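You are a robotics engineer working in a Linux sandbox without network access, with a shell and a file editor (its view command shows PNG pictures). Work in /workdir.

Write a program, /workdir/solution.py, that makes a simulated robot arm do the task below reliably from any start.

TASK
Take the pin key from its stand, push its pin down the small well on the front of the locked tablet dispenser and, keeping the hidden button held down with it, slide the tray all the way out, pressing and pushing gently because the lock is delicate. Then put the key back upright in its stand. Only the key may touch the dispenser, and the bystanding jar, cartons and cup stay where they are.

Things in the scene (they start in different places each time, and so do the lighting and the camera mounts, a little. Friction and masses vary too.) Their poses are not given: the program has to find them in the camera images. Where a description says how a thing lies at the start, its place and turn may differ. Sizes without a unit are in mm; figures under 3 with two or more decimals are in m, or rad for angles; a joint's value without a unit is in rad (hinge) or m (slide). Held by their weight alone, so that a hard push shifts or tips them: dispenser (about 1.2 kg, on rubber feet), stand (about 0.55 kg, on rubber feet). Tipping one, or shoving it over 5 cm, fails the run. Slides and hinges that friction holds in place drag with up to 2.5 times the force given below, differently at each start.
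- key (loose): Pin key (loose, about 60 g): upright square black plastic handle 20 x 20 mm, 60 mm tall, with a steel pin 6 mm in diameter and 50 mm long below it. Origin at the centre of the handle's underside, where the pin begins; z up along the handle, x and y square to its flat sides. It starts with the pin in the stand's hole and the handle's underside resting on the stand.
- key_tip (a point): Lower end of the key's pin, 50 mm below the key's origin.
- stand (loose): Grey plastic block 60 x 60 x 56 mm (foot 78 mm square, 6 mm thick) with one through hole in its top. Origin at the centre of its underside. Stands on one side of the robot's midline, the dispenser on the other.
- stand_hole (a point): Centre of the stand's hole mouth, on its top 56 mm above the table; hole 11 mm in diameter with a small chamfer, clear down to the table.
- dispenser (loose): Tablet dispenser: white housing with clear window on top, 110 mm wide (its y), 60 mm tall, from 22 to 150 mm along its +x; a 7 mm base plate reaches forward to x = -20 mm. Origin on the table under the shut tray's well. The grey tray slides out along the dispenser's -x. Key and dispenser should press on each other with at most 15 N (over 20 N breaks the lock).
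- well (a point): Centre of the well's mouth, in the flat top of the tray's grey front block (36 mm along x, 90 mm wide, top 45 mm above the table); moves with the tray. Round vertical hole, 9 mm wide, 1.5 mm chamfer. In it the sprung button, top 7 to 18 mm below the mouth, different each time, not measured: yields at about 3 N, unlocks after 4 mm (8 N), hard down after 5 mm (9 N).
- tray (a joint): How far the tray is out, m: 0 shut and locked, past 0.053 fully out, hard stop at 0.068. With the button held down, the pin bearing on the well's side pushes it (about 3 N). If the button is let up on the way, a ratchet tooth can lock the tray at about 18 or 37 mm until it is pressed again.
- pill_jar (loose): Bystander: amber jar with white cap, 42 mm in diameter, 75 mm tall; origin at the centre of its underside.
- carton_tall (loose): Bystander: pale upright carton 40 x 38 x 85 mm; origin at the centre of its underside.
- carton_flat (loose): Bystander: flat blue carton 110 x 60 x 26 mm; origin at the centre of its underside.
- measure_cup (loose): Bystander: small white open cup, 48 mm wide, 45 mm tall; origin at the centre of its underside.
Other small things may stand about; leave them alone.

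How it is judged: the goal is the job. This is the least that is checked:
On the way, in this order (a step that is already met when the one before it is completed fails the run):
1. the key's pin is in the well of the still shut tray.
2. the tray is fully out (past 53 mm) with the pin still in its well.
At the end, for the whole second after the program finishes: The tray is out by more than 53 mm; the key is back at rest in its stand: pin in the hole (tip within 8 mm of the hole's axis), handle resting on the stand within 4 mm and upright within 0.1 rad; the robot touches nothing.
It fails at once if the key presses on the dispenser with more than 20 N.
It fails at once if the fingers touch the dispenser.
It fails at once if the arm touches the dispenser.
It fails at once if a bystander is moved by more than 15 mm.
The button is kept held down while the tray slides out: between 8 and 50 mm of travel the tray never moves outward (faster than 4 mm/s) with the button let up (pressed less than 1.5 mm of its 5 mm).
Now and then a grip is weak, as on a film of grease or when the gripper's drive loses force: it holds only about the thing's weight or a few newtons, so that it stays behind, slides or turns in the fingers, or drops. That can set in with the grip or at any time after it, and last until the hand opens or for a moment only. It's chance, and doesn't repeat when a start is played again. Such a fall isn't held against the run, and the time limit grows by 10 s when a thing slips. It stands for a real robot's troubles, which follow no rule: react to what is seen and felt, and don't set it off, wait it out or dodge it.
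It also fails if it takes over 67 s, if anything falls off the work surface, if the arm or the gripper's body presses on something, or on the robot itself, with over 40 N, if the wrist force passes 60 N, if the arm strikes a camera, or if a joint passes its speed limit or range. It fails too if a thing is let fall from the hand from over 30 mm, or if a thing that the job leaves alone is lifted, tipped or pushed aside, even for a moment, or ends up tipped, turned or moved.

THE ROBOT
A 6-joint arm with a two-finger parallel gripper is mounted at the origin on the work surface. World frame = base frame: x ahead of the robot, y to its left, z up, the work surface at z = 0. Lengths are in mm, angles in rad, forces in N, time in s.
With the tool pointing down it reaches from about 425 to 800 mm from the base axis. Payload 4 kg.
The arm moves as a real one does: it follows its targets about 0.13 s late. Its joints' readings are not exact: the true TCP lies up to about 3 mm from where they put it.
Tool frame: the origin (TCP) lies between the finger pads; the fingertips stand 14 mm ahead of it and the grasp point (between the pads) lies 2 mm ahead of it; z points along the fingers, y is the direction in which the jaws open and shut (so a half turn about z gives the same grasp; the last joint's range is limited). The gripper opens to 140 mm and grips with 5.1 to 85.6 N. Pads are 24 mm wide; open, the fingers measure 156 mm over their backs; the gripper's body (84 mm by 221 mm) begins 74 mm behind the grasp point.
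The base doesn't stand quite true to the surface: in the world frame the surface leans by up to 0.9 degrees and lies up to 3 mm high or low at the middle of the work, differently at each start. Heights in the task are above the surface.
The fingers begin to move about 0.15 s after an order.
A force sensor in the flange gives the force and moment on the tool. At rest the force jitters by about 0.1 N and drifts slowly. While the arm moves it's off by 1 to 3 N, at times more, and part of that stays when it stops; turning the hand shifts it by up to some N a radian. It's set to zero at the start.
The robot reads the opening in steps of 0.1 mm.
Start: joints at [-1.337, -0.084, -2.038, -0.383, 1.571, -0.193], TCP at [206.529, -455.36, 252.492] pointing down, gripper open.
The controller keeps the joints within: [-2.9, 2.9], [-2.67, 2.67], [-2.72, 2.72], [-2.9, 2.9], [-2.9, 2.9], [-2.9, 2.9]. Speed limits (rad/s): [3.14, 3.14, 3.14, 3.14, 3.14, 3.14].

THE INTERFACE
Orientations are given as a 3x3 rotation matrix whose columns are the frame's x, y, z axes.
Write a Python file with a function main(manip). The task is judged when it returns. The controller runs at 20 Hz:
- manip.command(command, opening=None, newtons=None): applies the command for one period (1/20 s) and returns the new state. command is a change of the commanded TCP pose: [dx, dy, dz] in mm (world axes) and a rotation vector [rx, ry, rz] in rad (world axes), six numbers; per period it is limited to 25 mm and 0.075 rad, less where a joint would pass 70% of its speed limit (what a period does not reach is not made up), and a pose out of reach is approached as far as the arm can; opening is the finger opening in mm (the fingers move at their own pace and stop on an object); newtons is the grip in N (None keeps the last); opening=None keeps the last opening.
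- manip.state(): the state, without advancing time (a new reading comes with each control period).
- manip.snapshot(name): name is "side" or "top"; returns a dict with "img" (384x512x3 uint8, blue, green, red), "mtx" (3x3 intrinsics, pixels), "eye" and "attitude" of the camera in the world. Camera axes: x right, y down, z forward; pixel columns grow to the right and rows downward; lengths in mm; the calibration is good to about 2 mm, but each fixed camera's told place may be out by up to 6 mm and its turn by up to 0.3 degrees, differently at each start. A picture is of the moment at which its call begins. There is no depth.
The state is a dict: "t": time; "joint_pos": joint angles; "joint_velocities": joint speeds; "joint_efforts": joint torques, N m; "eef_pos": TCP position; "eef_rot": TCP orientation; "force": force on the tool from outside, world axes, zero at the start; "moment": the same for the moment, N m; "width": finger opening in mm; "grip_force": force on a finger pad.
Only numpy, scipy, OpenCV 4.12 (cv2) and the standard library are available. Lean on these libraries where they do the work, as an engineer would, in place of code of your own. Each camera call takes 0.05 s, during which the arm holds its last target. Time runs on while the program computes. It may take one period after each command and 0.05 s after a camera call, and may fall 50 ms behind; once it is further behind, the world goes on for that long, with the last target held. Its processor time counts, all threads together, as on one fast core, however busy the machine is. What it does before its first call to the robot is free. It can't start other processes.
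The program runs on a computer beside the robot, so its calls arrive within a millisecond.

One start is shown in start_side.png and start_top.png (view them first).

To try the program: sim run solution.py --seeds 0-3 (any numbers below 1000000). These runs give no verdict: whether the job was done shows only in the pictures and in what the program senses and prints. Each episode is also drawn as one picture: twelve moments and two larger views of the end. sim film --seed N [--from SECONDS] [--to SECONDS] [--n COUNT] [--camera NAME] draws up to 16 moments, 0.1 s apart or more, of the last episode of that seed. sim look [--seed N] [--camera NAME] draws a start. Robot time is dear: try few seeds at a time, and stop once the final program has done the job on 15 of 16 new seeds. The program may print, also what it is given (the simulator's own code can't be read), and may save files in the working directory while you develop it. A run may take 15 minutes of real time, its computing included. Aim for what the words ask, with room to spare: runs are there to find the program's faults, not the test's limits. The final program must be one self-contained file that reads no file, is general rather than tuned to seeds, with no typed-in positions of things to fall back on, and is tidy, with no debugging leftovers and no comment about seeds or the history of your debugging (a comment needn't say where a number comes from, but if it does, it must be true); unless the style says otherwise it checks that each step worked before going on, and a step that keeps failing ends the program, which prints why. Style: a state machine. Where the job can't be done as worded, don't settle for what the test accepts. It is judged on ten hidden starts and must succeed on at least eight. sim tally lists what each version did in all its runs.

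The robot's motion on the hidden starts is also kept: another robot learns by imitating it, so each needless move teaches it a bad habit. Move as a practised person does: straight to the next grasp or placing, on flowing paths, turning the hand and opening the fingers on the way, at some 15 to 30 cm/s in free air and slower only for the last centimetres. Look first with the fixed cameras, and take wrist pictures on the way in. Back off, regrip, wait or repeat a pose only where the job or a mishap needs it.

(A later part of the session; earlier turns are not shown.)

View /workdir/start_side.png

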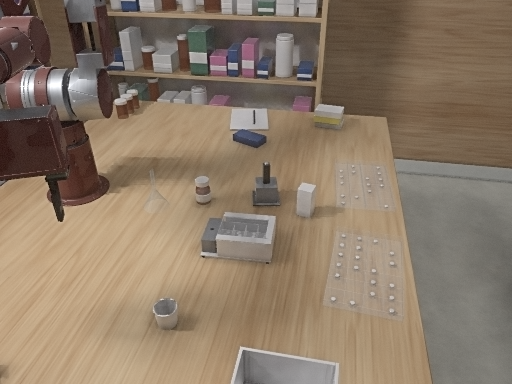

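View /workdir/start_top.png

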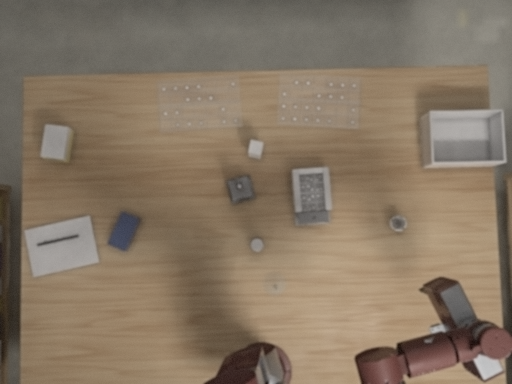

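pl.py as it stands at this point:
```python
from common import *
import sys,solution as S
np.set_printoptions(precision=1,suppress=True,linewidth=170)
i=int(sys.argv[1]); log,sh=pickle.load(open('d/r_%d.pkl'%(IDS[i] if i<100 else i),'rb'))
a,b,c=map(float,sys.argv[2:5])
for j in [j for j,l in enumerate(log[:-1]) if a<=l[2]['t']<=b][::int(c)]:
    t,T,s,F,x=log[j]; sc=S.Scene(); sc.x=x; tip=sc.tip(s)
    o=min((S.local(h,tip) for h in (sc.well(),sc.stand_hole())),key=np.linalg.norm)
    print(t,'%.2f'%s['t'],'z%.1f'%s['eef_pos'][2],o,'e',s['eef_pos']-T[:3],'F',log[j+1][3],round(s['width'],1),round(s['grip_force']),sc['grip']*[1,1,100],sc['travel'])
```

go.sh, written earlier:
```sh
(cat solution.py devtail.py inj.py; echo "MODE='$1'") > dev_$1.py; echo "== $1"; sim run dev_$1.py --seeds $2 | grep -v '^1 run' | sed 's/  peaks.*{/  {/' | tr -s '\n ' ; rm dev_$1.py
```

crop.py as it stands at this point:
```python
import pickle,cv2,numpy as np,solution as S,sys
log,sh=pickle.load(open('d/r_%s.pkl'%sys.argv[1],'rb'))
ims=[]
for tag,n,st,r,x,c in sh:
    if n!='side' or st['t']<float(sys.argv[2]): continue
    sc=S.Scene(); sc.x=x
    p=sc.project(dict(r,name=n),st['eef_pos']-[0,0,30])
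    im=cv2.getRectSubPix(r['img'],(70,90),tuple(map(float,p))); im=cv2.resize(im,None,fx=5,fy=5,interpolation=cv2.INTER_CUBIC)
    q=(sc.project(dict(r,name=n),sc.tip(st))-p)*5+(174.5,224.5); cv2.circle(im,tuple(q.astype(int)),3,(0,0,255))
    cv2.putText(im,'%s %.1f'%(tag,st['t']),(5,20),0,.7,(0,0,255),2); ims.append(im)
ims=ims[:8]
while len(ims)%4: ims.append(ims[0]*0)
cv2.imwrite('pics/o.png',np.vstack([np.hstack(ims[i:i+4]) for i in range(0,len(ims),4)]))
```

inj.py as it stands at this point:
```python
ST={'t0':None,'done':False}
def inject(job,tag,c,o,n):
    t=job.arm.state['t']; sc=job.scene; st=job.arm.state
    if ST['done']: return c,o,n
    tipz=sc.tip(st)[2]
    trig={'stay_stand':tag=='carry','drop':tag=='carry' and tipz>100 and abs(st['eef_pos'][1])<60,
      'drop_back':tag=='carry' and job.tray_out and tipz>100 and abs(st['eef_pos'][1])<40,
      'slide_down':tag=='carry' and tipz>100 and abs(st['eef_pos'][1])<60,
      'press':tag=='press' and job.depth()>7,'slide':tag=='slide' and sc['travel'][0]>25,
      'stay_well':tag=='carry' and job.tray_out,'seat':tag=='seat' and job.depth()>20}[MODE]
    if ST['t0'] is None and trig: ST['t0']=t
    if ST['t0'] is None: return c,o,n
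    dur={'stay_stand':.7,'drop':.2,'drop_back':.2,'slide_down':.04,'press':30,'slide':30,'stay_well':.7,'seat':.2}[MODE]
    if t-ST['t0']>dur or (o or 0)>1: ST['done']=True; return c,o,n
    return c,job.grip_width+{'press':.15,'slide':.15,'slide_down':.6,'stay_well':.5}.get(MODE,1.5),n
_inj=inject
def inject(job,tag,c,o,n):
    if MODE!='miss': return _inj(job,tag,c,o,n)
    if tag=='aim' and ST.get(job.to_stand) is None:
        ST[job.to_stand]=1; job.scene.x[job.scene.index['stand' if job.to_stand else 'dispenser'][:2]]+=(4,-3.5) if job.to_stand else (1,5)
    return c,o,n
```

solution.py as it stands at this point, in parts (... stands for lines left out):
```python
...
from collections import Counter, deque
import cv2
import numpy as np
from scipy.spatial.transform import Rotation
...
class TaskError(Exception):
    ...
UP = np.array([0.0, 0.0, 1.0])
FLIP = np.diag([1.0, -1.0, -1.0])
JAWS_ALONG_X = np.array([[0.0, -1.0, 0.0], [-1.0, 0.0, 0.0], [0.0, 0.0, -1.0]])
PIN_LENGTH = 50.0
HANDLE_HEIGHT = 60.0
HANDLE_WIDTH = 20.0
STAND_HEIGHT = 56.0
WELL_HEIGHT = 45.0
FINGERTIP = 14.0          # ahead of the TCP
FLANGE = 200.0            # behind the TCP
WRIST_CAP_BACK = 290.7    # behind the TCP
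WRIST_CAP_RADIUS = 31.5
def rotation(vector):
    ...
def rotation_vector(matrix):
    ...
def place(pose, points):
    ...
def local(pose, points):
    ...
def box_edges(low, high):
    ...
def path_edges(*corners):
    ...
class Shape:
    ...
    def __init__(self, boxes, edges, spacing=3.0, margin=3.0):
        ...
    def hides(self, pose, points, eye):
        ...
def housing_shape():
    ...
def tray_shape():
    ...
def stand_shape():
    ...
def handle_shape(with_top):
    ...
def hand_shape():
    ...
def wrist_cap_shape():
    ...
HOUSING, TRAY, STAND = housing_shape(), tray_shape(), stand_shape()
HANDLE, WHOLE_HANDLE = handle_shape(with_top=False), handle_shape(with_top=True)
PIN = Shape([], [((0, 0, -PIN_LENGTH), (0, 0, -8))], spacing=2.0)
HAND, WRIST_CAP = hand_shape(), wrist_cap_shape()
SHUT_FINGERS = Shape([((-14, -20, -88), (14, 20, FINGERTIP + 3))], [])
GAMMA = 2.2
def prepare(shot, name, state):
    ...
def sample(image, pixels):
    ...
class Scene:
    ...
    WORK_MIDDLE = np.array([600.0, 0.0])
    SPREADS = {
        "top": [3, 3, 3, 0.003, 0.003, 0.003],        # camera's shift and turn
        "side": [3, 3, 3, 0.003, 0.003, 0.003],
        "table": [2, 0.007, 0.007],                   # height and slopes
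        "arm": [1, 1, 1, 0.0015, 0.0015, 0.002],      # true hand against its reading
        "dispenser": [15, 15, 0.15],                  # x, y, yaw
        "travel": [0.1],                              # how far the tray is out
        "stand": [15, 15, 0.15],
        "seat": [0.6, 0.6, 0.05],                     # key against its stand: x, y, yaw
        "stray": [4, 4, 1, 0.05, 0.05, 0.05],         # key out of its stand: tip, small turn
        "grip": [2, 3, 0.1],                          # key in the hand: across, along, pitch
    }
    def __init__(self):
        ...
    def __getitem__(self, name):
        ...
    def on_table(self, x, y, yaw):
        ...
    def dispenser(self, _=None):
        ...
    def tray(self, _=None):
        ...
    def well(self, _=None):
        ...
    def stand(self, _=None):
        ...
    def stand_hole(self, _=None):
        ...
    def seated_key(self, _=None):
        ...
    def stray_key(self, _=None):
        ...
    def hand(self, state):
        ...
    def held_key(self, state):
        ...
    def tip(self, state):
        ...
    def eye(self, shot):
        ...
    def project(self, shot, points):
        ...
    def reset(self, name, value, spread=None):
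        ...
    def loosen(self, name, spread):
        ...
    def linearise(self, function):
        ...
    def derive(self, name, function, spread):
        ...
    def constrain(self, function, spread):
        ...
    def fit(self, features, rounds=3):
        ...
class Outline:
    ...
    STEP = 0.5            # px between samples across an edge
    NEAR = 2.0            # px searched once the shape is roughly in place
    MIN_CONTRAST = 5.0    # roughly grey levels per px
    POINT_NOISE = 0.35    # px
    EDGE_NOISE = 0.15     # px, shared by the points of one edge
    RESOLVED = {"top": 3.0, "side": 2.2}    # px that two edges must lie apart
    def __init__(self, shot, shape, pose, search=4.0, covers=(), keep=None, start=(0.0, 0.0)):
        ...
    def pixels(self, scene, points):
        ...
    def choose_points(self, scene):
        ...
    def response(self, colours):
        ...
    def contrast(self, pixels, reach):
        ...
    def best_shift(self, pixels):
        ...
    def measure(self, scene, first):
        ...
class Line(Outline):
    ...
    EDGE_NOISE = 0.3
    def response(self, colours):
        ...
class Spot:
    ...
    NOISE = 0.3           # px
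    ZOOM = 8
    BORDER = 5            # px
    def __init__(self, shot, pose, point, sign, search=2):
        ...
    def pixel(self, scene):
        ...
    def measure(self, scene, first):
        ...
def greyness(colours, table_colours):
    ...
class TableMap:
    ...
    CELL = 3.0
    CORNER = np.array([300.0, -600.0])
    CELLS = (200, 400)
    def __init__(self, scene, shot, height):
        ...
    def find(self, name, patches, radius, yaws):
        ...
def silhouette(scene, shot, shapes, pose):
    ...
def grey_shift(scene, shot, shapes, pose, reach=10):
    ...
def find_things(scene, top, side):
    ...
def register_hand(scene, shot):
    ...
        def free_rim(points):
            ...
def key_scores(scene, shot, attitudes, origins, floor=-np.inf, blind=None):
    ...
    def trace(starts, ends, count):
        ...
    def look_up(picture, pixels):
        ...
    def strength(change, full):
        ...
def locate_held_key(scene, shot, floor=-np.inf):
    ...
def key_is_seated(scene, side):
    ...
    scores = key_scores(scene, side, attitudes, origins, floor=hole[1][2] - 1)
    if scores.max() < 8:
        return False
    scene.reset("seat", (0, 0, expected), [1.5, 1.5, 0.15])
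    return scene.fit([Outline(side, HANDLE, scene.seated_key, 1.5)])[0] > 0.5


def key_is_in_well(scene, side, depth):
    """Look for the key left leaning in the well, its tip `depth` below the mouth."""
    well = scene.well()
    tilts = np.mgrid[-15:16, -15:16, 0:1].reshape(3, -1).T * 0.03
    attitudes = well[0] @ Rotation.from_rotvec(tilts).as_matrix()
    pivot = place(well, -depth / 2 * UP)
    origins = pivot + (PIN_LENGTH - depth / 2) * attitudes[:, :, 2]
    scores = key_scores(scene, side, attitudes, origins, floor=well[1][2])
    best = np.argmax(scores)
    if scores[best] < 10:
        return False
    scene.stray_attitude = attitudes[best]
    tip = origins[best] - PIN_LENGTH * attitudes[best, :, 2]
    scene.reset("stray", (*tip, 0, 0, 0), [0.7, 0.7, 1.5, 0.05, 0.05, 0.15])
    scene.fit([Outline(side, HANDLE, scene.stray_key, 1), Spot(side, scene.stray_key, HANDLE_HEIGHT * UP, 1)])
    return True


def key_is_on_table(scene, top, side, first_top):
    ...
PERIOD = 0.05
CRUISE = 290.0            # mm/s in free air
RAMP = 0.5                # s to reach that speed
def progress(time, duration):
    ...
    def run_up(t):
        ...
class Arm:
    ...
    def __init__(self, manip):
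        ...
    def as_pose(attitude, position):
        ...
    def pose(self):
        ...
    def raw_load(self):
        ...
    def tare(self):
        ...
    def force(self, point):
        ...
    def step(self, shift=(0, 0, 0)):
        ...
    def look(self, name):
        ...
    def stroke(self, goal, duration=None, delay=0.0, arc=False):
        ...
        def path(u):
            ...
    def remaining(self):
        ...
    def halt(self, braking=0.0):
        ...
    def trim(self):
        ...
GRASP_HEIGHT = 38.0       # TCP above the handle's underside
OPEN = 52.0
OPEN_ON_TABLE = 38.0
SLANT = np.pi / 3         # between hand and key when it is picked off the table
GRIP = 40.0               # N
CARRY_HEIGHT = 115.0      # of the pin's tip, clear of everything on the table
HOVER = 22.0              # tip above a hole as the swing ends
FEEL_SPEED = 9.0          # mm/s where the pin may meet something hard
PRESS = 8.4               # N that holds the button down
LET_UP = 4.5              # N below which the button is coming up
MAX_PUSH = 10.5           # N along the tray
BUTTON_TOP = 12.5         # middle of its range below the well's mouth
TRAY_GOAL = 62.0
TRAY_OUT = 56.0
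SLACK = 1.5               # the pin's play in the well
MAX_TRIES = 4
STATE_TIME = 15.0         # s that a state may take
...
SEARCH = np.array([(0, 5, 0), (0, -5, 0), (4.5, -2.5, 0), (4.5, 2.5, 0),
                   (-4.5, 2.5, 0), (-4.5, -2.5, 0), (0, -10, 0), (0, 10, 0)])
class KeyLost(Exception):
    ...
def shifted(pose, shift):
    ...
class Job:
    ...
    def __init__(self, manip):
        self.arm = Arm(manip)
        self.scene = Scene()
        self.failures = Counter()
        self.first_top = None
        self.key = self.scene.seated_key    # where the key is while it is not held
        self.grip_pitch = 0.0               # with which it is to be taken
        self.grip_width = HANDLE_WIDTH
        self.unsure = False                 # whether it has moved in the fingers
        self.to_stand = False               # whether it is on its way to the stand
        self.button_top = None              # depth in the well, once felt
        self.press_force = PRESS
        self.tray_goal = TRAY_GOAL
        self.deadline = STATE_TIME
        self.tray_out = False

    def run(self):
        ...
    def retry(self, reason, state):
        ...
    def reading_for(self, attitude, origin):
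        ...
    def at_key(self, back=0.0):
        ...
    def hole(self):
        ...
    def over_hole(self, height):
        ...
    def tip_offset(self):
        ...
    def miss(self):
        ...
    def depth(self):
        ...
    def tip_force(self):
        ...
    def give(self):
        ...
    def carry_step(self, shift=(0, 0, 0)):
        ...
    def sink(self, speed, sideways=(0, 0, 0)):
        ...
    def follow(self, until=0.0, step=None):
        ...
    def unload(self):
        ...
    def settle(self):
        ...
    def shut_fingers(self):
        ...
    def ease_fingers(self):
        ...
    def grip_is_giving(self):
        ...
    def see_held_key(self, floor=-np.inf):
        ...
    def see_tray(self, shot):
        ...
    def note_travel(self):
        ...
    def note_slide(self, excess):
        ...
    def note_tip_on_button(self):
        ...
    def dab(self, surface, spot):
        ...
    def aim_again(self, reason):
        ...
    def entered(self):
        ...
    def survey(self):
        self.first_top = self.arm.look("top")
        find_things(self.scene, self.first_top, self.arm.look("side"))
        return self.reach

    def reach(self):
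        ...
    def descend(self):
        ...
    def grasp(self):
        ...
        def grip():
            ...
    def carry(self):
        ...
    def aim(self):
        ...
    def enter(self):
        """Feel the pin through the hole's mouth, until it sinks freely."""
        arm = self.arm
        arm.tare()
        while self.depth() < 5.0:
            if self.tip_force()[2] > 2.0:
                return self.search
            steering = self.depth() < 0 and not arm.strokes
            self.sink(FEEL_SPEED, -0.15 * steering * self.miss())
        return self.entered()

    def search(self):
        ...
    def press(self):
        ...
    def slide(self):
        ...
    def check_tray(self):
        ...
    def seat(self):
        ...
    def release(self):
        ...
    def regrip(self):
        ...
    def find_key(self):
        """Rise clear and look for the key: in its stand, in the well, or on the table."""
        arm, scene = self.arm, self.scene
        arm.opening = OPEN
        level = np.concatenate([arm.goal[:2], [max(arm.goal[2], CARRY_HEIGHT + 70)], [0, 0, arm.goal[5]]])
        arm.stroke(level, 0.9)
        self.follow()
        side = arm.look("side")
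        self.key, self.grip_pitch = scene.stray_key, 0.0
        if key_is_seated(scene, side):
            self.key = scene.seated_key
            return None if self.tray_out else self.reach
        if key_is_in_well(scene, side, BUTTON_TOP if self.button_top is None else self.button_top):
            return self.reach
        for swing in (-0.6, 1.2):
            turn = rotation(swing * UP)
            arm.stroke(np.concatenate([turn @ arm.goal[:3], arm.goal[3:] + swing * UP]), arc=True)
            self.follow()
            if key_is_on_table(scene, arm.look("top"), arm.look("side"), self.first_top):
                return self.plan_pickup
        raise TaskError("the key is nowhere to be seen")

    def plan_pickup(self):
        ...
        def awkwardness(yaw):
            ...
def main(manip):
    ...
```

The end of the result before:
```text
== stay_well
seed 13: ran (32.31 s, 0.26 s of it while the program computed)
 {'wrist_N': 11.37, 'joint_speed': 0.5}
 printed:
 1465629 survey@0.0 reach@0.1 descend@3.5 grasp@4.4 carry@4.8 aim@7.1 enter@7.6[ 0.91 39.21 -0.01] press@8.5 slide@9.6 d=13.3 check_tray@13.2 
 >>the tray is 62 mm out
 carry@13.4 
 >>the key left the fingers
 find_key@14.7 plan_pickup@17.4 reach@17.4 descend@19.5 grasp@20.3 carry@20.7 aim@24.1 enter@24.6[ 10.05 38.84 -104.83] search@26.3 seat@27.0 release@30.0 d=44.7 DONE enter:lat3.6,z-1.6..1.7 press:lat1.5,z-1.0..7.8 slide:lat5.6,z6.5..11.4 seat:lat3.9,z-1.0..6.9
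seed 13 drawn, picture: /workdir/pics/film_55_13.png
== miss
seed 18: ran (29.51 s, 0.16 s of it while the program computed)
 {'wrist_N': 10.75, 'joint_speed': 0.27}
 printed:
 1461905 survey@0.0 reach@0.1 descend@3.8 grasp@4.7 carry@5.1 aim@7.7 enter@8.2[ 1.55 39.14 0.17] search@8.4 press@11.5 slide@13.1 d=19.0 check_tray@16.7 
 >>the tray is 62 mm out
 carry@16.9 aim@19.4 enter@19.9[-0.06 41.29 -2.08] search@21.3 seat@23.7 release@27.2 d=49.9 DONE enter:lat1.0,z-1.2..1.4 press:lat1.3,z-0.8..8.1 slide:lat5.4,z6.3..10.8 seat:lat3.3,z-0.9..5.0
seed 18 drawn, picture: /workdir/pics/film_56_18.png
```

```bash
cd /workdir; export OMP_NUM_THREADS=1 OPENBLAS_NUM_THREADS=1; sed -i 's/while self.depth() < 5.0:/while self.depth() < 4.0:/' solution.py; sh go.sh stay_well 18; sh go.sh seat 19; sh go.sh drop_back 20
```

```text
== stay_well
seed 18: ran (29.0 s, 0.15 s of it while the program computed)
 {'wrist_N': 10.94, 'joint_speed': 0.33}
 printed:
 1461905 survey@0.0 reach@0.1 descend@3.8 grasp@4.7 carry@5.1 aim@7.7 enter@8.2[ 1.53 39.18 0.17] press@8.9 slide@10.4 d=16.4 check_tray@14.2 
 >>the tray is 62 mm out
 carry@14.3 
 >>the key left the fingers
 find_key@15.6 reach@16.6 descend@17.3 grasp@18.2 
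 >>the fingers did not close on the handle
 find_key@18.8 reach@19.8 descend@20.3 grasp@21.2 
 >>the fingers did not close on the handle
 find_key@21.8 reach@22.8 descend@23.2 grasp@24.1 
 >>the fingers did not close on the handle
 find_key@24.8 reach@25.7 descend@26.2 grasp@27.1 STOPPED the fingers did not close on the handle (4 times) enter:lat0.1,z-1.5..-0.2 press:lat1.4,z-1.0..8.2 slide:lat5.4,z6.5..10.9
seed 18 drawn, picture: /workdir/pics/film_57_18.png
== seat
seed 19: ran (21.71 s, 0.16 s of it while the program computed)
 {'wrist_N': 10.59, 'joint_speed': 0.22}
 printed:
 1456321 survey@0.0 reach@0.1 descend@3.6 grasp@4.5 carry@4.9 aim@7.8 enter@8.3[ 1.25 38.62 0.16] press@9.2 slide@10.5 d=13.4 check_tray@14.1 
 >>the tray is 61 mm out
 carry@14.2 aim@17.0 enter@17.5[ 0.28 38.99 -0.02] seat@18.5 release@19.4 d=48.2 DONE enter:lat1.7,z-1.4..0.7 press:lat2.5,z-0.6..7.7 slide:lat5.6,z6.3..9.2 seat:lat2.3,z-0.2..4.0
seed 19 drawn, picture: /workdir/pics/film_58_19.png
== drop_back
seed 20: ran (32.9 s, 0.3 s of it while the program computed)
 {'wrist_N': 10.36, 'joint_speed': 0.28}
 printed:
 1464141 survey@0.0 reach@0.1 descend@3.6 grasp@4.5 carry@5.0 aim@7.5 enter@8.1[ 0.31 38.77 -0.03] press@8.8 slide@10.0 d=12.7 check_tray@13.6 
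 >>the tray is 61 mm out
 carry@13.8 
 >>the key left the fingers
 find_key@15.9 plan_pickup@18.8 reach@18.8 descend@20.7 grasp@21.5 carry@21.9 aim@24.9 enter@25.4[-11.08 37.27 104.76] seat@26.6 release@30.6 d=52.1 DONE enter:lat0.7,z-1.5..-0.0 press:lat1.2,z-0.7..8.1 slide:lat5.4,z6.4..10.8 seat:lat1.9,z-1.0..3.6
seed 20 drawn, picture: /workdir/pics/film_59_20.png
```

```bash
cd /workdir; export OMP_NUM_THREADS=1 OPENBLAS_NUM_THREADS=1; sim film --seed 18 --from 14.3 --to 19 --n 12 | tail -1; cat > ww.py <<'E'
import pickle,cv2,numpy as np,solution as S,sys
np.set_printoptions(precision=2,suppress=True,linewidth=170)
log,sh=pickle.load(open('d/r_%s.pkl'%sys.argv[1],'rb'))
ims=[]
for tag,n,st,r,x,c in sh:
    if tag not in('find_key','descend') or st['t']<6: continue
    sc=S.Scene(); sc.x=x.copy(); sc.cov=c.copy(); s=S.prepare(r,n,st)
    p=sc.project(s,sc.well()[1]+[0,0,30])
    im=cv2.getRectSubPix(r['img'],(70,90),tuple(map(float,p))); im=cv2.resize(im,None,fx=5,fy=5,interpolation=cv2.INTER_CUBIC)
    if tag=='find_key' and n=='side':
        ok=S.key_is_in_well(sc,s,float(sys.argv[2])); print(ok,sc.stray_key()[0][:,2],sc['stray'])
        for h in(-50,0,60):
            q=(sc.project(s,S.place(sc.stray_key(),h*S.UP))-p)*5+(174.5,224.5); cv2.circle(im,tuple(q.astype(int)),3,(0,0,255))
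    cv2.putText(im,'%s %.1f'%(tag,st['t']),(5,20),0,.7,(0,0,255),2); ims.append(im)
ims=ims[:8]
while len(ims)%4: ims.append(ims[0]*0)
cv2.imwrite('pics/o.png',np.vstack([np.hstack(ims[i:i+4]) for i in range(0,len(ims),4)]))
E
python3 ww.py 1461905 11.5; python3 pl.py 1461905 17.9 19 1 | cut -c1-130
```

View /workdir/pics/o.png

```text
picture: /workdir/pics/part_2_18.png
True [-0.1  -0.02  0.99] [ 457.16 -109.78   33.41   -0.02   -0.02   -0.14]
True [-0.11 -0.03  0.99] [ 457.43 -109.91   33.17   -0.01    0.     -0.04]
True [-0.11 -0.01  0.99] [ 457.5  -109.94   33.01    0.     -0.01   -0.04]
True [-0.11 -0.02  0.99] [ 457.61 -109.77   33.03   -0.02    0.     -0.05]
descend 17.90 z151.7 [-1.  -3.1 18.8] e [-0.7 -1.5 15.8] F [0.1 0.2 1. ] 52.0 0 [ 1.6 39.4  0.2] [62.3]
descend 17.95 z145.2 [-0.8 -3.  12.3] e [-0.8 -1.5 14.8] F [0.1 0.2 1.3] 52.0 0 [ 1.6 39.4  0.2] [62.3]
descend 18.00 z138.6 [-0.7 -2.9  5.7] e [-1.  -1.4 12.6] F [0.2 0.3 0.2] 52.0 0 [ 1.6 39.4  0.2] [62.3]
descend 18.05 z132.6 [-0.7 -2.8 -0.3] e [-1.1 -1.3  9.6] F [0.1 0.2 0.1] 52.0 0 [ 1.6 39.4  0.2] [62.3]
descend 18.10 z127.6 [-0.8 -2.6 -5.3] e [-1.1 -1.2  6.2] F [0.1 0.2 1.2] 52.0 0 [ 1.6 39.4  0.2] [62.3]
descend 18.15 z123.8 [-0.8 -2.5 -9.1] e [-1.1 -1.1  3.2] F [0.1 0.2 1.4] 52.0 0 [ 1.6 39.4  0.2] [62.3]
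descend 18.20 z121.5 [ -0.7  -2.5 -11.4] e [-1.  -1.1  0.9] F [0.1 0.3 0.8] 52.0 0 [ 1.6 39.4  0.2] [62.3]
grasp 18.25 z120.4 [ -0.4  -2.4 -12.5] e [-0.8 -1.1 -0.1] F [0.  0.2 1. ] 52.0 0 [ 1.6 39.4  0.2] [62.3]
grasp 18.30 z120.3 [  0.   -2.3 -12.6] e [ 0.2 -0.2  0.1] F [0.1 0.2 0.7] 52.0 0 [ 1.6 39.4  0.2] [62.3]
grasp 18.35 z120.6 [  0.5  -2.3 -12.3] e [-0.  -0.9  0.1] F [0.  0.2 0.8] 52.0 0 [ 1.6 39.4  0.2] [62.3]
grasp 18.40 z120.7 [  0.6  -1.8 -12.2] e [ 0.1 -0.7  0.2] F [0.1 0.2 0.9] 47.2 0 [ 1.6 39.4  0.2] [62.3]
grasp 18.45 z120.6 [  0.4  -1.2 -12.3] e [ 0.1 -0.   0. ] F [0.1 0.3 0.6] 38.2 0 [ 1.6 39.4  0.2] [62.3]
grasp 18.50 z120.7 [  0.4  -1.  -12.2] e [0.2 0.2 0.1] F [0.1 0.3 0.6] 27.8 0 [ 1.6 39.4  0.2] [62.3]
grasp 18.55 z120.8 [  0.6  -0.9 -12.1] e [0.4 0.3 0.2] F [0.1 0.3 0.7] 17.0 0 [ 1.6 39.4  0.2] [62.3]
grasp 18.60 z120.8 [  0.5  -0.9 -12.1] e [0.4 0.3 0.2] F [0.1 0.3 0.7] 6.8 0 [ 1.6 39.4  0.2] [62.3]
grasp 18.65 z120.7 [  0.5  -0.9 -12.2] e [0.4 0.4 0.2] F [0.1 0.2 0.9] 2.4 0 [ 1.6 39.4  0.2] [62.3]
grasp 18.70 z120.7 [  0.4  -0.9 -12.2] e [0.4 0.3 0.1] F [0.1 0.2 0.8] 0.8 0 [ 1.6 39.4  0.2] [62.3]
grasp 18.75 z120.7 [  0.4  -1.  -12.2] e [0.3 0.3 0.1] F [0.1 0.2 0.8] 0.5 0 [ 1.6 39.4  0.2] [62.3]
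grasp 18.80 z120.7 [  0.4  -1.  -12.2] e [0.4 0.3 0.1] F [0.1 0.2 0.7] 0.5 0 [ 1.6 39.4  0.2] [62.3]
find_key 18.85 z120.7 [  0.4  -1.  -12.2] e [0.3 0.3 0.1] F [0.1 0.2 0.8] 0.5 0 [ 1.6 39.4  0.2] [62.3]
find_key 18.90 z120.7 [  0.4  -1.  -12.2] e [ 0.3  0.3 -0.5] F [0.1 0.2 0.8] 0.5 0 [ 1.6 39.4  0.2] [62.3]
find_key 18.95 z120.5 [  0.2  -1.  -12.4] e [ 0.2  0.3 -1.9] F [0.1 0.3 1.2] 0.5 0 [ 1.6 39.4  0.2] [62.3]
find_key 19.00 z120.3 [ -0.5  -1.1 -12.6] e [-0.3  0.4 -4.5] F [0.1 0.2 0.4] 5.3 0 [ 1.6 39.4  0.2] [62.3]
```

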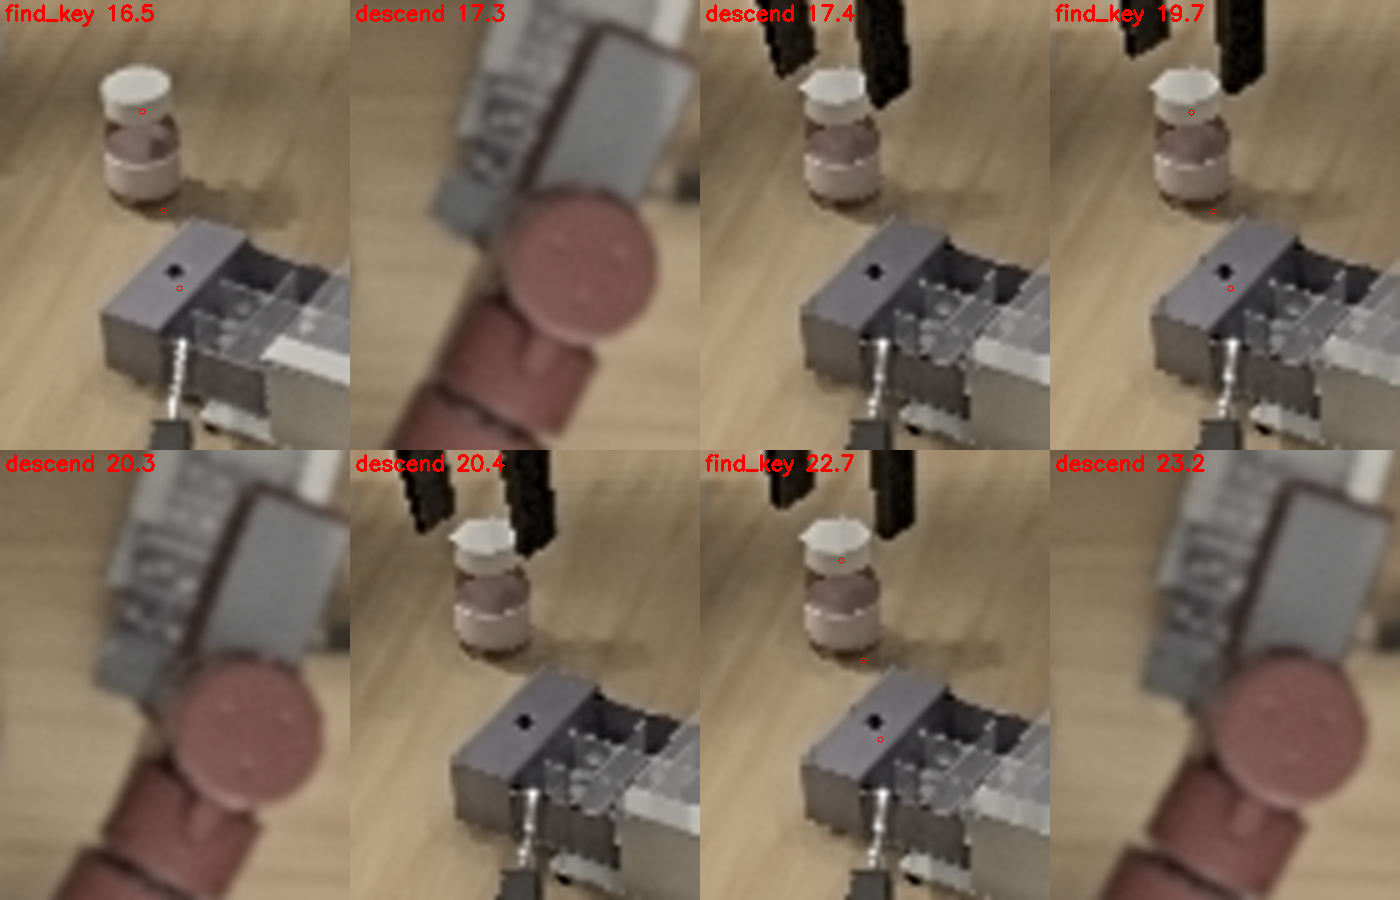

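```bash
cd /workdir; export OMP_NUM_THREADS=1 OPENBLAS_NUM_THREADS=1; python3 - <<'E'
exec(open('ed.py').read())
rep("def key_is_in_well(scene, side, depth):","def key_is_in_well(scene, side, first_side, depth):")
rep("""    scores = key_scores(scene, side, attitudes, origins, floor=well[1][2])
""","""    scores, background = (key_scores(scene, shot, attitudes, origins, floor=well[1][2]) for shot in (side, first_side))
    scores -= np.maximum(background, 0)
""")
rep("        self.first_top = None\n","        self.first_top = self.first_side = None\n")
rep("""        self.first_top = self.arm.look("top")
        find_things(self.scene, self.first_top, self.arm.look("side"))
""","""        self.first_top, self.first_side = self.arm.look("top"), self.arm.look("side")
        find_things(self.scene, self.first_top, self.first_side)
""")
rep("key_is_in_well(scene, side, BUTTON_TOP","key_is_in_well(scene, side, self.first_side, BUTTON_TOP")
save()
E
sed -i "s/key_is_in_well(sc,s,/key_is_in_well(sc,s,S.prepare(sh[1][3],'side',sh[1][2]),/" ww.py; python3 ww.py 1461905 11.5
sed -i "s/'stay_well':tag=='carry' and job.tray_out,/&'leave':tag=='check_tray' or tag=='carry' and job.tray_out,/; s/'stay_well':.7,/&'leave':.9,/; s/'stay_well':.5}/'stay_well':.5,'leave':4}/" inj.py; sh go.sh leave 16; python3 ww.py 1463364 14
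```

View /workdir/pics/o.png

```text
True [-0.1  -0.02  0.99] [ 457.16 -109.78   33.41   -0.02   -0.02   -0.14]
True [-0.11 -0.03  0.99] [ 457.43 -109.91   33.17   -0.01    0.     -0.04]
True [-0.11 -0.01  0.99] [ 457.5  -109.94   33.01    0.     -0.01   -0.04]
True [-0.11 -0.02  0.99] [ 457.61 -109.77   33.03   -0.02    0.     -0.05]
== leave
seed 16: ran (29.05 s, 0.15 s of it while the program computed)
 {'wrist_N': 9.33, 'joint_speed': 0.38}
 printed:
 1463364 survey@0.0 reach@0.1 descend@3.6 grasp@4.5 carry@5.0 aim@7.7 enter@8.2[ 0.41 38.67 -0.04] press@8.8 slide@10.3 d=17.8 check_tray@13.9 
 >>the tray is 61 mm out
 carry@14.1 
 >>the key left the fingers
 find_key@15.4 reach@16.4 descend@17.1 grasp@18.0 carry@18.4 aim@21.0 enter@21.5[-0.48 37.67 0.1 ] seat@23.1 release@26.8 d=50.4 DONE enter:lat0.2,z-1.1..0.8 press:lat1.1,z-0.2..8.1 slide:lat4.5,z7.0..9.4 seat:lat3.0,z-0.7..4.7
seed 16 drawn, picture: /workdir/pics/film_60_16.png
True [-0.01  0.32  0.95] [ 395.15 -177.66   36.85    0.02    0.01    0.19]
```

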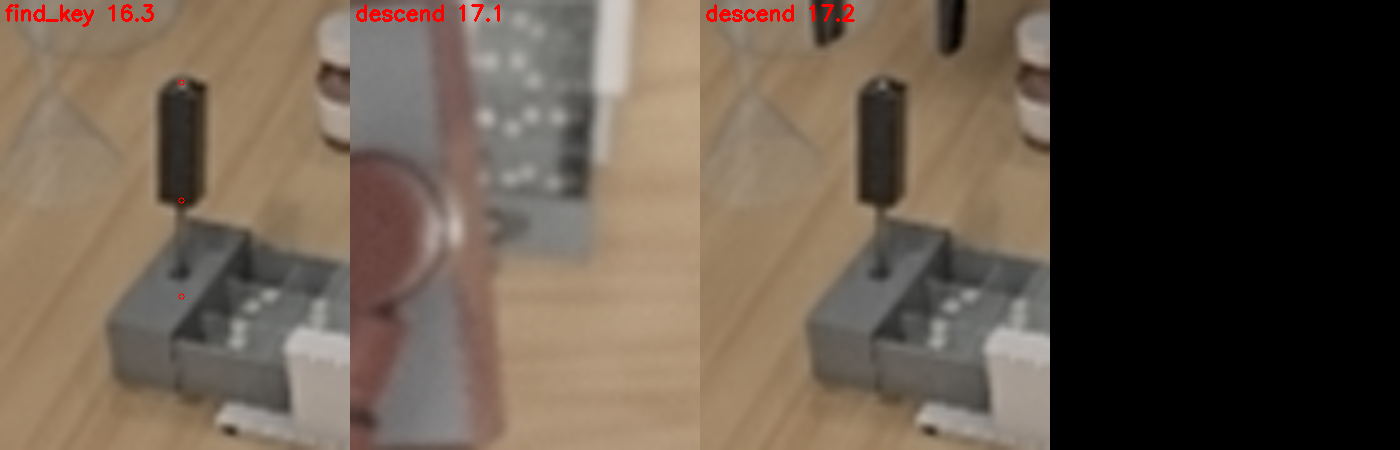

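```bash
cd /workdir; export OMP_NUM_THREADS=1 OPENBLAS_NUM_THREADS=1; python3 - <<'E'
import pickle,cv2,numpy as np,solution as S
ks=S.key_scores
def spy(*a,**k):
    s=ks(*a,**k); print('   max %.1f at %d'%(s.max(),s.argmax()),end=''); return s
S.key_scores=spy
for i,d in((1461905,11.5),(1463364,13),(1465629,8.5),(1464141,8)):
    log,sh=pickle.load(open('d/r_%d.pkl'%i,'rb'))
    for tag,n,st,r,x,c in sh:
        if tag=='find_key' and n=='side':
            sc=S.Scene(); sc.x=x.copy(); sc.cov=c.copy(); s=S.prepare(r,n,st)
            print(i,S.key_is_in_well(sc,s,S.prepare(sh[1][3],'side',sh[1][2]),d),end=' ')
            p=sc.project(s,S.place(sc.stray_key(),np.outer(np.arange(10,51,5),S.UP)))
            print(np.sqrt(S.sample(s['img'],p[None])).mean(-1).round(2))
E
```

```text
   max 11.3 at 540   max -4.6 at 6981461905 True [[0.29 0.36 0.37 0.39 0.39 0.27 0.3  0.35 0.37]]
   max 11.0 at 539   max -4.7 at 6981461905 True [[0.28 0.34 0.36 0.37 0.34 0.26 0.28 0.3  0.32]]
   max 10.7 at 508   max -4.6 at 6981461905 True [[0.29 0.35 0.36 0.37 0.33 0.26 0.28 0.3  0.32]]
   max 11.9 at 539   max -4.6 at 6981461905 True [[0.28 0.35 0.36 0.37 0.34 0.26 0.28 0.3  0.31]]
   max 51.8 at 137   max -21.9 at 9511463364 True [[0.13 0.14 0.14 0.14 0.14 0.14 0.15 0.15 0.14]]
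   max -13.6 at 778   max -16.4 at 7791465629 False [[0.12 0.11 0.11 0.11 0.12 0.12 0.12 0.11 0.11]]
   max -13.8 at 775   max -16.4 at 7791465629 False [[0.11 0.1  0.1  0.09 0.11 0.11 0.1  0.1  0.11]]
   max -4.6 at 849   max -2.6 at 8491464141 False [[0.18 0.19 0.2  0.19 0.19 0.19 0.19 0.19 0.19]]
   max -4.5 at 849   max -2.6 at 8491464141 False [[0.19 0.2  0.2  0.2  0.2  0.2  0.21 0.2  0.19]]
```

```bash
cd /workdir; python3 - <<'E'
exec(open('ed.py').read())
rep("def key_is_in_well(scene, side, first_side, depth):","def key_is_in_well(scene, side, depth):")
rep("""    scores, background = (key_scores(scene, shot, attitudes, origins, floor=well[1][2]) for shot in (side, first_side))
    scores -= np.maximum(background, 0)
""","""    scores = key_scores(scene, side, attitudes, origins, floor=well[1][2])
""")
rep("if scores[best] < 10:","if scores[best] < 22:")
rep("        self.first_top = self.first_side = None\n","        self.first_top = None\n")
rep("""        self.first_top, self.first_side = self.arm.look("top"), self.arm.look("side")
        find_things(self.scene, self.first_top, self.first_side)
""","""        self.first_top = self.arm.look("top")
        find_things(self.scene, self.first_top, self.arm.look("side"))
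""")
rep("key_is_in_well(scene, side, self.first_side, BUTTON_TOP","key_is_in_well(scene, side, BUTTON_TOP")
save()
E
sed -n '/^# -* the job/,$p' solution.py
```

```text
# ---------------------------------------------------------------- the job

GRASP_HEIGHT = 38.0       # TCP above the handle's underside
OPEN = 52.0
OPEN_ON_TABLE = 38.0
SLANT = np.pi / 3         # between hand and key when it is picked off the table
GRIP = 40.0               # N
CARRY_HEIGHT = 115.0      # of the pin's tip, clear of everything on the table
HOVER = 22.0              # tip above a hole as the swing ends
FEEL_SPEED = 9.0          # mm/s where the pin may meet something hard
PRESS = 8.4               # N that holds the button down
LET_UP = 4.5              # N below which the button is coming up
MAX_PUSH = 10.5           # N along the tray
BUTTON_TOP = 12.5         # middle of its range below the well's mouth
TRAY_GOAL = 62.0
TRAY_OUT = 56.0
SLACK = 1.5               # the pin's play in the well
MAX_TRIES = 4
STATE_TIME = 15.0         # s that a state may take
# Where to dab the pin round a missed hole: first along y, which the cameras judge worst.
SEARCH = np.array([(0, 5, 0), (0, -5, 0), (4.5, -2.5, 0), (4.5, 2.5, 0),
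                   (-4.5, 2.5, 0), (-4.5, -2.5, 0), (0, -10, 0), (0, 10, 0)])


class KeyLost(Exception):
    """The key is no longer in the fingers."""


def shifted(pose, shift):
    return pose + np.concatenate([shift, np.zeros(3)])


class Job:
    """The state machine: each state is a method that returns the next one.

    survey, reach, descend, grasp, carry, aim, enter, press, slide, check_tray,
    then carry, aim, enter, seat, release.
    After a mishap also search, regrip, find_key and plan_pickup.
    """

    def __init__(self, manip):
        self.arm = Arm(manip)
        self.scene = Scene()
        self.failures = Counter()
        self.first_top = None
        self.key = self.scene.seated_key    # where the key is while it is not held
        self.grip_pitch = 0.0               # with which it is to be taken
        self.grip_width = HANDLE_WIDTH
        self.unsure = False                 # whether it has moved in the fingers
        self.to_stand = False               # whether it is on its way to the stand
        self.button_top = None              # depth in the well, once felt
        self.press_force = PRESS
        self.tray_goal = TRAY_GOAL
        self.deadline = STATE_TIME
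        self.tray_out = False

    def run(self):
        state = self.survey
        while state is not None:
            print(f"{self.arm.state['t']:5.1f} s  {state.__name__}")
            self.deadline = self.arm.clock + STATE_TIME
            try:
                state = state()
            except KeyLost:
                self.arm.halt(braking=0.3)
                state = self.retry("the key left the fingers", self.find_key)

    def retry(self, reason, state):
        """Count a failure and go on to `state`, unless it keeps happening."""
        self.failures[reason] += 1
        if self.failures[reason] >= MAX_TRIES:
            raise TaskError(f"{reason} ({MAX_TRIES} times)")
        print(f"         {reason}")
        return state

    # Helpers.

    def reading_for(self, attitude, origin):
        """The arm's pose that puts the true hand at the given one."""
        error = self.scene["arm"]
        return Arm.as_pose(rotation(-error[3:]) @ attitude, origin - error[:3])

    def at_key(self, back=0.0):
        """The arm's pose for the grasp, or `back` short of it."""
        key = self.key()
        attitude = key[0] @ JAWS_ALONG_X @ rotation((0, -self.grip_pitch, 0))
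        point = place(key, GRASP_HEIGHT * UP)
        point[2] = max(point[2], self.scene.on_table(*point[:2], 0)[1][2] + FINGERTIP + 7)
        return self.reading_for(attitude, point - back * attitude[:, 2])

    def hole(self):
        return self.scene.stand_hole() if self.to_stand else self.scene.well()

    def over_hole(self, height):
        """The arm's pose that holds the key upright with its tip `height` above the hole."""
        hole = self.hole()
        across, along, pitch = self.scene["grip"]
        upright = (self.scene.seated_key()[0] if self.to_stand else hole[0]) @ JAWS_ALONG_X
        origin = place(hole, (height + PIN_LENGTH) * UP) - upright @ (across, 0, along)
        return self.reading_for(upright @ rotation((0, -pitch, 0)), origin)

    def tip_offset(self):
        """The pin's tip in the frame of the hole."""
        return local(self.hole(), self.scene.tip(self.arm.state))

    def miss(self):
        """The level offset of the pin's tip from the hole's axis, in world axes."""
        return self.hole()[0] @ (self.tip_offset() * (1, 1, 0))

    def depth(self):
        return -self.tip_offset()[2]

    def tip_force(self):
        return self.arm.force(self.scene.tip(self.arm.state))

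    def give(self):
        """A level step that yields to the force on the pin; smaller for a slanted hand, which is stiffer."""
        force = self.tip_force() * (1, 1, 0)
        size = np.linalg.norm(force) + 1e-9
        return force / size * (0.04 if self.grip_pitch else 0.1) * np.clip(size - 0.4, 0, 5)

    def carry_step(self, shift=(0, 0, 0)):
        self.arm.step(shift)
        if self.arm.state["width"] < HANDLE_WIDTH - 6:
            raise KeyLost
        if self.arm.clock > self.deadline:
            raise TaskError("the arm makes no headway with the key")

    def sink(self, speed, sideways=(0, 0, 0)):
        """One period of lowering the pin, yielding to the hole's wall."""
        self.carry_step(self.give() + sideways - self.hole()[0][:, 2] * speed * PERIOD)

    def follow(self, until=0.0, step=None):
        """Run the strokes until `until` seconds of them remain."""
        while self.arm.remaining() > until + 1e-6:
            (step or self.arm.step)()

    def unload(self):
        """Start to take the spring out of the arm, by aiming it at where it is."""
        arm = self.arm
        arm.stroke(np.concatenate([arm.pose()[:3], arm.goal[3:]]), 0.2)

    def settle(self):
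        """Unload, and wait until the arm has followed."""
        self.unload()
        for _ in range(6):
            self.carry_step()

    def shut_fingers(self):
        """Close on the handle; False if it is not between the fingers."""
        arm = self.arm
        arm.opening = 0.0
        for tick in range(20):
            before = arm.state["width"]
            arm.step()
            if tick > 4 and abs(arm.state["width"] - before) < 0.3:
                break
        self.grip_width = arm.state["width"]
        return HANDLE_WIDTH - 2 < self.grip_width < HANDLE_WIDTH * 1.45

    def ease_fingers(self):
        """Open for an instant, too short for the key to topple; a little longer if that did not help."""
        self.arm.opening = self.grip_width + 11
        for _ in range(2 if sum(self.failures.values()) < 3 else 4):
            self.arm.step()

    def grip_is_giving(self):
        state = self.arm.state
        return state["grip_force"] < 0.75 * GRIP or state["width"] > self.grip_width + 1.5

    def see_held_key(self, floor=-np.inf):
        """Take a side picture of the hand, and check the key's place in it."""
        shot = self.arm.look("side")
        register_hand(self.scene, shot)
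        self.carry_step()
        if locate_held_key(self.scene, shot, floor):
            print("         the key has moved in the fingers")
            self.unsure = True

    def see_tray(self, shot):
        """Measure the tray's travel in a side picture; if it cannot be made out, keep the felt one."""
        scene = self.scene
        covers = [(HANDLE, scene.held_key), (SHUT_FINGERS, scene.hand), (HOUSING, scene.dispenser)]
        before = scene.x.copy(), scene.cov.copy()
        scene.loosen("dispenser", [0.5, 0.5, 0.005])
        scene.loosen("travel", [4.0])
        if scene.fit([Outline(shot, HOUSING, scene.dispenser, 3, covers),
                      Outline(shot, TRAY, scene.tray, 5, covers)])[1] < 0.4:
            scene.x, scene.cov = before

    def note_travel(self):
        """The tray is where the pin has pushed it."""
        pushed = -local(self.scene.dispenser(), self.scene.tip(self.arm.state))[0] - SLACK
        if pushed > self.scene["travel"][0]:
            self.scene.reset("travel", pushed, [2.0])

    def note_slide(self, excess):
        """The tip is `excess` less deep than it was thought to be: the key has slid in the fingers."""
        self.scene.reset("grip", self.scene["grip"] - (0, excess, 0), [1.5, 1.5, 0.02])
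        self.unsure = True

    def note_tip_on_button(self):
        """After a slip, the button's spring tells how deep the tip is."""
        top = BUTTON_TOP if self.button_top is None else self.button_top
        self.note_slide(self.depth() - top - np.interp(self.tip_force()[2], [3, 9], [0, 5]))

    def dab(self, surface, spot):
        """Press the pin lightly on a spot, letting a chamfer lead it; True if it sinks past `surface`."""
        loaded, touched = deque(maxlen=8), False
        while self.depth() < surface + 3.5:
            support = self.tip_force()[2]
            touched = touched or support > 1.0
            if support > 2.0:
                loaded.append(self.depth())
                if len(loaded) == loaded.maxlen and loaded[-1] - loaded[0] < 0.3:
                    return False
            steering = not touched and self.depth() < surface - 0.5
            self.sink(FEEL_SPEED if support < 1.0 else np.clip(4.0 - support, -4, 2),
                      0.15 * steering * (spot - self.miss()))
        self.note_slide(surface - 0.5)
        return True

    def aim_again(self, reason):
        """Draw the pin back for another try. Returns the next state."""
        self.arm.stroke(self.over_hole(HOVER), 0.6)
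        self.follow(step=self.carry_step)
        self.unsure = True
        return self.retry(reason, self.aim)

    def entered(self):
        """The pin is in the hole, which tells where its tip is. Returns the next state."""
        if self.unsure:
            self.scene.loosen("grip", [1.0, 0.0, 0.01])
            self.scene.constrain(lambda: self.tip_offset()[:2], 1.0)
        self.arm.trim()
        return self.seat if self.to_stand else self.press

    # States.

    def survey(self):
        self.first_top = self.arm.look("top")
        find_things(self.scene, self.first_top, self.arm.look("side"))
        return self.reach

    def reach(self):
        """Swing over the key, turning the hand and setting the fingers on the way."""
        arm = self.arm
        arm.opening, arm.newtons = OPEN_ON_TABLE if self.grip_pitch else OPEN, GRIP
        near = self.at_key(back=50)
        arrival = arm.stroke(shifted(near, max(CARRY_HEIGHT + 65 - near[2], 0) * UP), arc=True)
        arm.stroke(near, 0.8, delay=max(arrival - (0.4 if self.grip_pitch else 0.65), 0))
        self.follow(until=0.3)
        return self.descend

    def descend(self):
        """Tie both cameras to the hand, then lower the open fingers round the handle."""
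        arm = self.arm
        if not self.grip_pitch:
            register_hand(self.scene, arm.look("top"))
            arm.step()
        arm.trim()
        if not register_hand(self.scene, arm.look("side")):
            self.follow()
            return self.retry("the hand is not seen where it should be", self.descend)
        arm.tare()
        arm.stroke(self.at_key(), 0.75)
        while arm.remaining() > 0:
            arm.step()
            if arm.force(arm.state["eef_pos"])[2] > 7:
                arm.halt()
                return self.retry("the fingers met something on the way down", self.find_key)
        return self.grasp

    def grasp(self):
        arm, scene = self.arm, self.scene
        arm.opening = 0.0
        arm.step()
        arm.trim()
        arm.stroke(self.at_key(), 0.15)
        if not self.shut_fingers():
            return self.retry("the fingers did not close on the handle", self.find_key)
        if self.grip_is_giving():
            state = self.retry("the grip is weak", self.grasp)
            self.ease_fingers()
            return state

        def grip():
            hand, key = scene.hand(arm.state), self.key()
            axis = -key[0][:, 2] @ hand[0]
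            pitch = np.arctan2(axis[0], axis[2])
            across, _, along = local(hand, key[1]) @ rotation((0, pitch, 0))
            return np.array([across, along, pitch])

        scene.derive("grip", grip, [0.3, 0.2, 0.003])
        self.unsure = bool(self.failures)
        self.to_stand = self.tray_out or self.grip_pitch != 0
        return self.carry

    def carry(self):
        """Draw the pin out and swing it over the next hole, in one flowing move."""
        arm, scene = self.arm, self.scene
        above = self.over_hole(CARRY_HEIGHT - self.hole()[1][2])
        axis = scene.held_key(arm.state)[0][:, 2]
        rise = max(above[2] - arm.goal[2], 0) * (axis / axis[2] if axis[2] > 0.8 else UP)
        lifted = arm.stroke(shifted(arm.goal, rise), 0.55 + rise[2] / CRUISE)
        arrival = arm.stroke(above, delay=0.6 * lifted, arc=True)
        arm.stroke(self.over_hole(HOVER), 0.7, delay=arrival - 0.45)
        self.follow(until=0.3, step=self.carry_step)
        scene.loosen("arm", [0.7, 0.7, 0.7, 0.001, 0.001, 0.001])
        if not self.grip_pitch:
            top = arm.look("top")
            register_hand(scene, top)
            if not self.to_stand:
                scene.fit([Spot(top, scene.stand_hole, np.zeros(3), -1)])
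            self.carry_step()
        return self.aim

    def aim(self):
        """Look at the key over the hole, and bring its tip down to the mouth."""
        arm = self.arm
        expected = self.scene["grip"][1]
        self.see_held_key()
        arm.trim()
        clearance = 3.0
        if self.unsure:
            arm.halt()
            clearance = 8.0 + max(expected - self.scene["grip"][1], 0)
        arm.stroke(self.over_hole(clearance), 0.5)
        self.follow(until=0.1, step=self.carry_step)
        return self.enter

    def enter(self):
        """Feel the pin through the hole's mouth, until it sinks freely."""
        arm = self.arm
        arm.tare()
        while self.depth() < 4.0:
            if self.tip_force()[2] > 2.0:
                return self.search
            steering = self.depth() < 0 and not arm.strokes
            self.sink(FEEL_SPEED, -0.15 * steering * self.miss())
        return self.entered()

    def search(self):
        """The pin has landed beside the hole: dab it round about until it drops in."""
        arm, surface = self.arm, self.depth()
        self.unsure = True
        if self.dab(surface, self.miss()):
            return self.entered()
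        for spot in SEARCH:
            self.deadline = arm.clock + STATE_TIME
            arm.stroke(shifted(arm.goal, (self.depth() - surface + 3.5) * UP), 0.2)
            arm.stroke(shifted(arm.goal, spot - self.miss()), 0.4, delay=0.15)
            while arm.remaining() > 0:
                self.carry_step()
                force = self.tip_force()
                if force[2] < 1.5 and np.linalg.norm(force[:2]) > 3.0:      # it was in the hole all along
                    arm.halt()
                    self.settle()
                    return self.entered()
            if self.dab(surface, spot):
                return self.entered()
        return self.aim_again("the pin does not find the hole")

    def press(self):
        """Push the pin on down until the button is hard down."""
        strongest, touched = 0.0, None
        while True:
            support, depth = self.tip_force()[2], self.depth()
            strongest = max(strongest, support)
            if touched is None and support > 1.8:
                touched = depth
                if self.button_top is None:
                    self.button_top = depth
            if touched is None:
                slipping = depth > (18 if self.button_top is None else self.button_top + 5) + 3
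            else:
                pressed = depth - touched
                slipping = pressed > 7.5 or support < strongest - 3 or self.grip_is_giving()
                if support > self.press_force + (0.0 if pressed > 4.0 else 1.2):
                    # Once the tray has moved, the ratchet may keep the button partly down.
                    if pressed > 2.5 or self.scene["travel"][0] > 1:
                        return self.slide
                    self.button_top = None
                    return self.aim_again("the pin is not on the button")
            if slipping:
                return self.retry("the key slips as it presses", self.regrip)
            self.sink(np.interp(support, [1.5, 3.5, 6.0, 7.5], [15.0, 9.0, 6.0, 3.0]))

    def slide(self):
        """Draw the tray out, keeping the button down."""
        scene = self.scene
        inward, sideways, normal = scene.dispenser()[0].T
        start, hold = self.tip_offset()[0] - scene["travel"][0], self.depth() + 0.3
        speed = 0.0
        while True:
            self.note_travel()
            left = self.tray_goal - scene["travel"][0]
            force = self.tip_force()
            drag, support = force @ inward, force[2]
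            if left < 0.5 or (drag > MAX_PUSH and scene["travel"][0] > TRAY_OUT):
                return self.check_tray
            if self.grip_is_giving():
                return self.retry("the grip weakens as the tray slides", self.regrip)
            if support < LET_UP or self.depth() > hold + 2.5:
                self.settle()
                self.note_tip_on_button()
                return self.retry("the key slips as the tray slides", self.press)
            if drag > MAX_PUSH or self.arm.clock > self.deadline - 3:
                self.settle()
                self.press_force = min(self.press_force + 0.8, 10.5)
                return self.retry("the tray is locked", self.press)
            moved = start - self.tip_offset()[0] + scene["travel"][0]
            speed = min(speed + 2.0, 7.0 if moved < 3 else 25.0, 4 * left + 2,
                        8 * (MAX_PUSH + 0.5 - drag), 10 * (support - LET_UP))
            lower = 0.04 * (self.press_force - support) + 0.15 * (hold - self.depth())
            self.carry_step(-inward * speed * PERIOD + sideways * (self.give() @ sideways)
                            - normal * np.clip(lower, -0.15, 0.15))

    def check_tray(self):
        """See that the tray is out, and ease off."""
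        self.see_tray(self.arm.look("side"))
        travel = self.scene["travel"][0]
        print(f"         the tray is {travel:.0f} mm out")
        if travel < TRAY_OUT:
            self.tray_goal += TRAY_GOAL - travel
            self.settle()
            return self.retry("the tray is not fully out", self.press)
        self.tray_out = self.to_stand = True
        self.unload()
        self.follow(until=0.1, step=self.carry_step)
        return self.carry

    def seat(self):
        """Lower the key until its handle rests on the stand."""
        speed = FEEL_SPEED
        margin = 5.0 if self.unsure else 1.0
        while (left := PIN_LENGTH - self.depth()) > -margin - 3:
            force = self.tip_force()
            rubbing = np.linalg.norm(force[:2])
            if force[2] > min(2.0 + rubbing, 6.0):
                break
            fastest = np.interp(self.depth(), [12, 18], [FEEL_SPEED, 30]) if self.unsure else 80
            speed = min(speed + 15, np.clip(min(3.5 * (left - margin), 80 - 40 * rubbing), 5, fastest))
            self.sink(speed)
        if self.depth() < 12:
            return self.retry("the pin has landed beside the stand's hole", self.search)
        self.unload()
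        if abs(self.depth() - PIN_LENGTH) > 3.5:
            self.follow(step=self.carry_step)
            self.see_held_key(floor=self.hole()[1][2])
            if self.depth() < PIN_LENGTH / 2:       # any deeper, and a jammed key slides home when let go
                return self.aim_again("the key does not go down in its stand")
        return self.release

    def release(self):
        """Let go, rise clear, and see that the key stands."""
        arm = self.arm
        arm.opening = OPEN
        for _ in range(20):
            arm.step()
            if arm.state["width"] > self.grip_width + 4:
                break
        arm.stroke(shifted(arm.goal, 70 * UP), 0.75)
        self.follow()
        if not key_is_seated(self.scene, arm.look("side")):
            return self.retry("the key is not seen in its stand", self.find_key)
        self.key, self.grip_pitch = self.scene.seated_key, 0.0
        return None if self.tray_out else self.reach

    def regrip(self):
        """Take a fresh hold of the key where it stands in the well, or failing that in its stand."""
        self.settle()
        while self.tip_force()[2] > 3.5:
            self.sink(-8.0)
        self.note_tip_on_button()
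        if self.scene["grip"][1] < FINGERTIP:
            self.to_stand = True
            return self.retry("the key has slid too far up in the fingers", self.carry)
        self.ease_fingers()
        if not self.shut_fingers():
            raise KeyLost
        return self.entered()

    def find_key(self):
        """Rise clear and look for the key: in its stand, in the well, or on the table."""
        arm, scene = self.arm, self.scene
        arm.opening = OPEN
        level = np.concatenate([arm.goal[:2], [max(arm.goal[2], CARRY_HEIGHT + 70)], [0, 0, arm.goal[5]]])
        arm.stroke(level, 0.9)
        self.follow()
        side = arm.look("side")
        self.key, self.grip_pitch = scene.stray_key, 0.0
        if key_is_seated(scene, side):
            self.key = scene.seated_key
            return None if self.tray_out else self.reach
        if key_is_in_well(scene, side, BUTTON_TOP if self.button_top is None else self.button_top):
            return self.reach
        for swing in (-0.6, 1.2):
            turn = rotation(swing * UP)
            arm.stroke(np.concatenate([turn @ arm.goal[:3], arm.goal[3:] + swing * UP]), arc=True)
            self.follow()
            if key_is_on_table(scene, arm.look("top"), arm.look("side"), self.first_top):
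                return self.plan_pickup
        raise TaskError("the key is nowhere to be seen")

    def plan_pickup(self):
        """Take the lying key at a slant, so that the hand can stand it in its stand."""
        scene = self.scene
        point = place(scene.stray_key(), GRASP_HEIGHT * UP)
        easiest_yaw = np.arctan2(point[1], point[0]) + 0.4      # keeps the last joint within its range
        options = []
        for sign in (1, -1):
            attitude = scene.stray_key()[0] @ rotation(sign * np.pi / 2 * UP)
            for pitch in (SLANT, -SLANT):
                hand = attitude @ JAWS_ALONG_X @ rotation((0, -pitch, 0))
                if hand[2, 2] < -0.5:
                    options.append((abs(Arm.as_pose(hand, point)[5] - easiest_yaw), pitch, attitude, hand))
        _, self.grip_pitch, scene.stray_attitude, hand = min(options, key=lambda option: option[0])
        scene.reset("stray", (*scene["stray"][:3], 0, 0, 0), [1.5, 1.5, 0.7, 0.01, 0.01, 0.01])

        backs = OPEN_ON_TABLE / 2 + 10
        fingers = place((hand, point), np.reshape(box_edges((-14, -backs, -45), (14, backs, FINGERTIP)), (-1, 3)))
        x, y, _ = local(scene.dispenser(), fingers).T
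        if np.any((x > -23 - scene["travel"][0]) & (x < 153) & (abs(y) < 58)):
            raise TaskError("the key lies too near the dispenser for the fingers")

        def awkwardness(yaw):
            """Of standing the key with this yaw: the slanted hand must leave the wrist within reach."""
            leaning = scene.stand()[0] @ rotation(yaw * UP) @ JAWS_ALONG_X @ rotation((0, -self.grip_pitch, 0))
            wrist = scene.stand()[1] - WRIST_CAP_BACK * leaning[:, 2]
            return max(abs(np.linalg.norm(wrist[:2]) - 560), 60) + 10 * abs(yaw)

        scene.reset("seat", (0, 0, min(np.linspace(-0.8, 0.8, 9), key=awkwardness)))
        return self.reach


def main(manip):
    try:
        Job(manip).run()
        print("done: the tray is out and the key is back in its stand")
    except TaskError as error:
        print(f"stopped: {error}")
```

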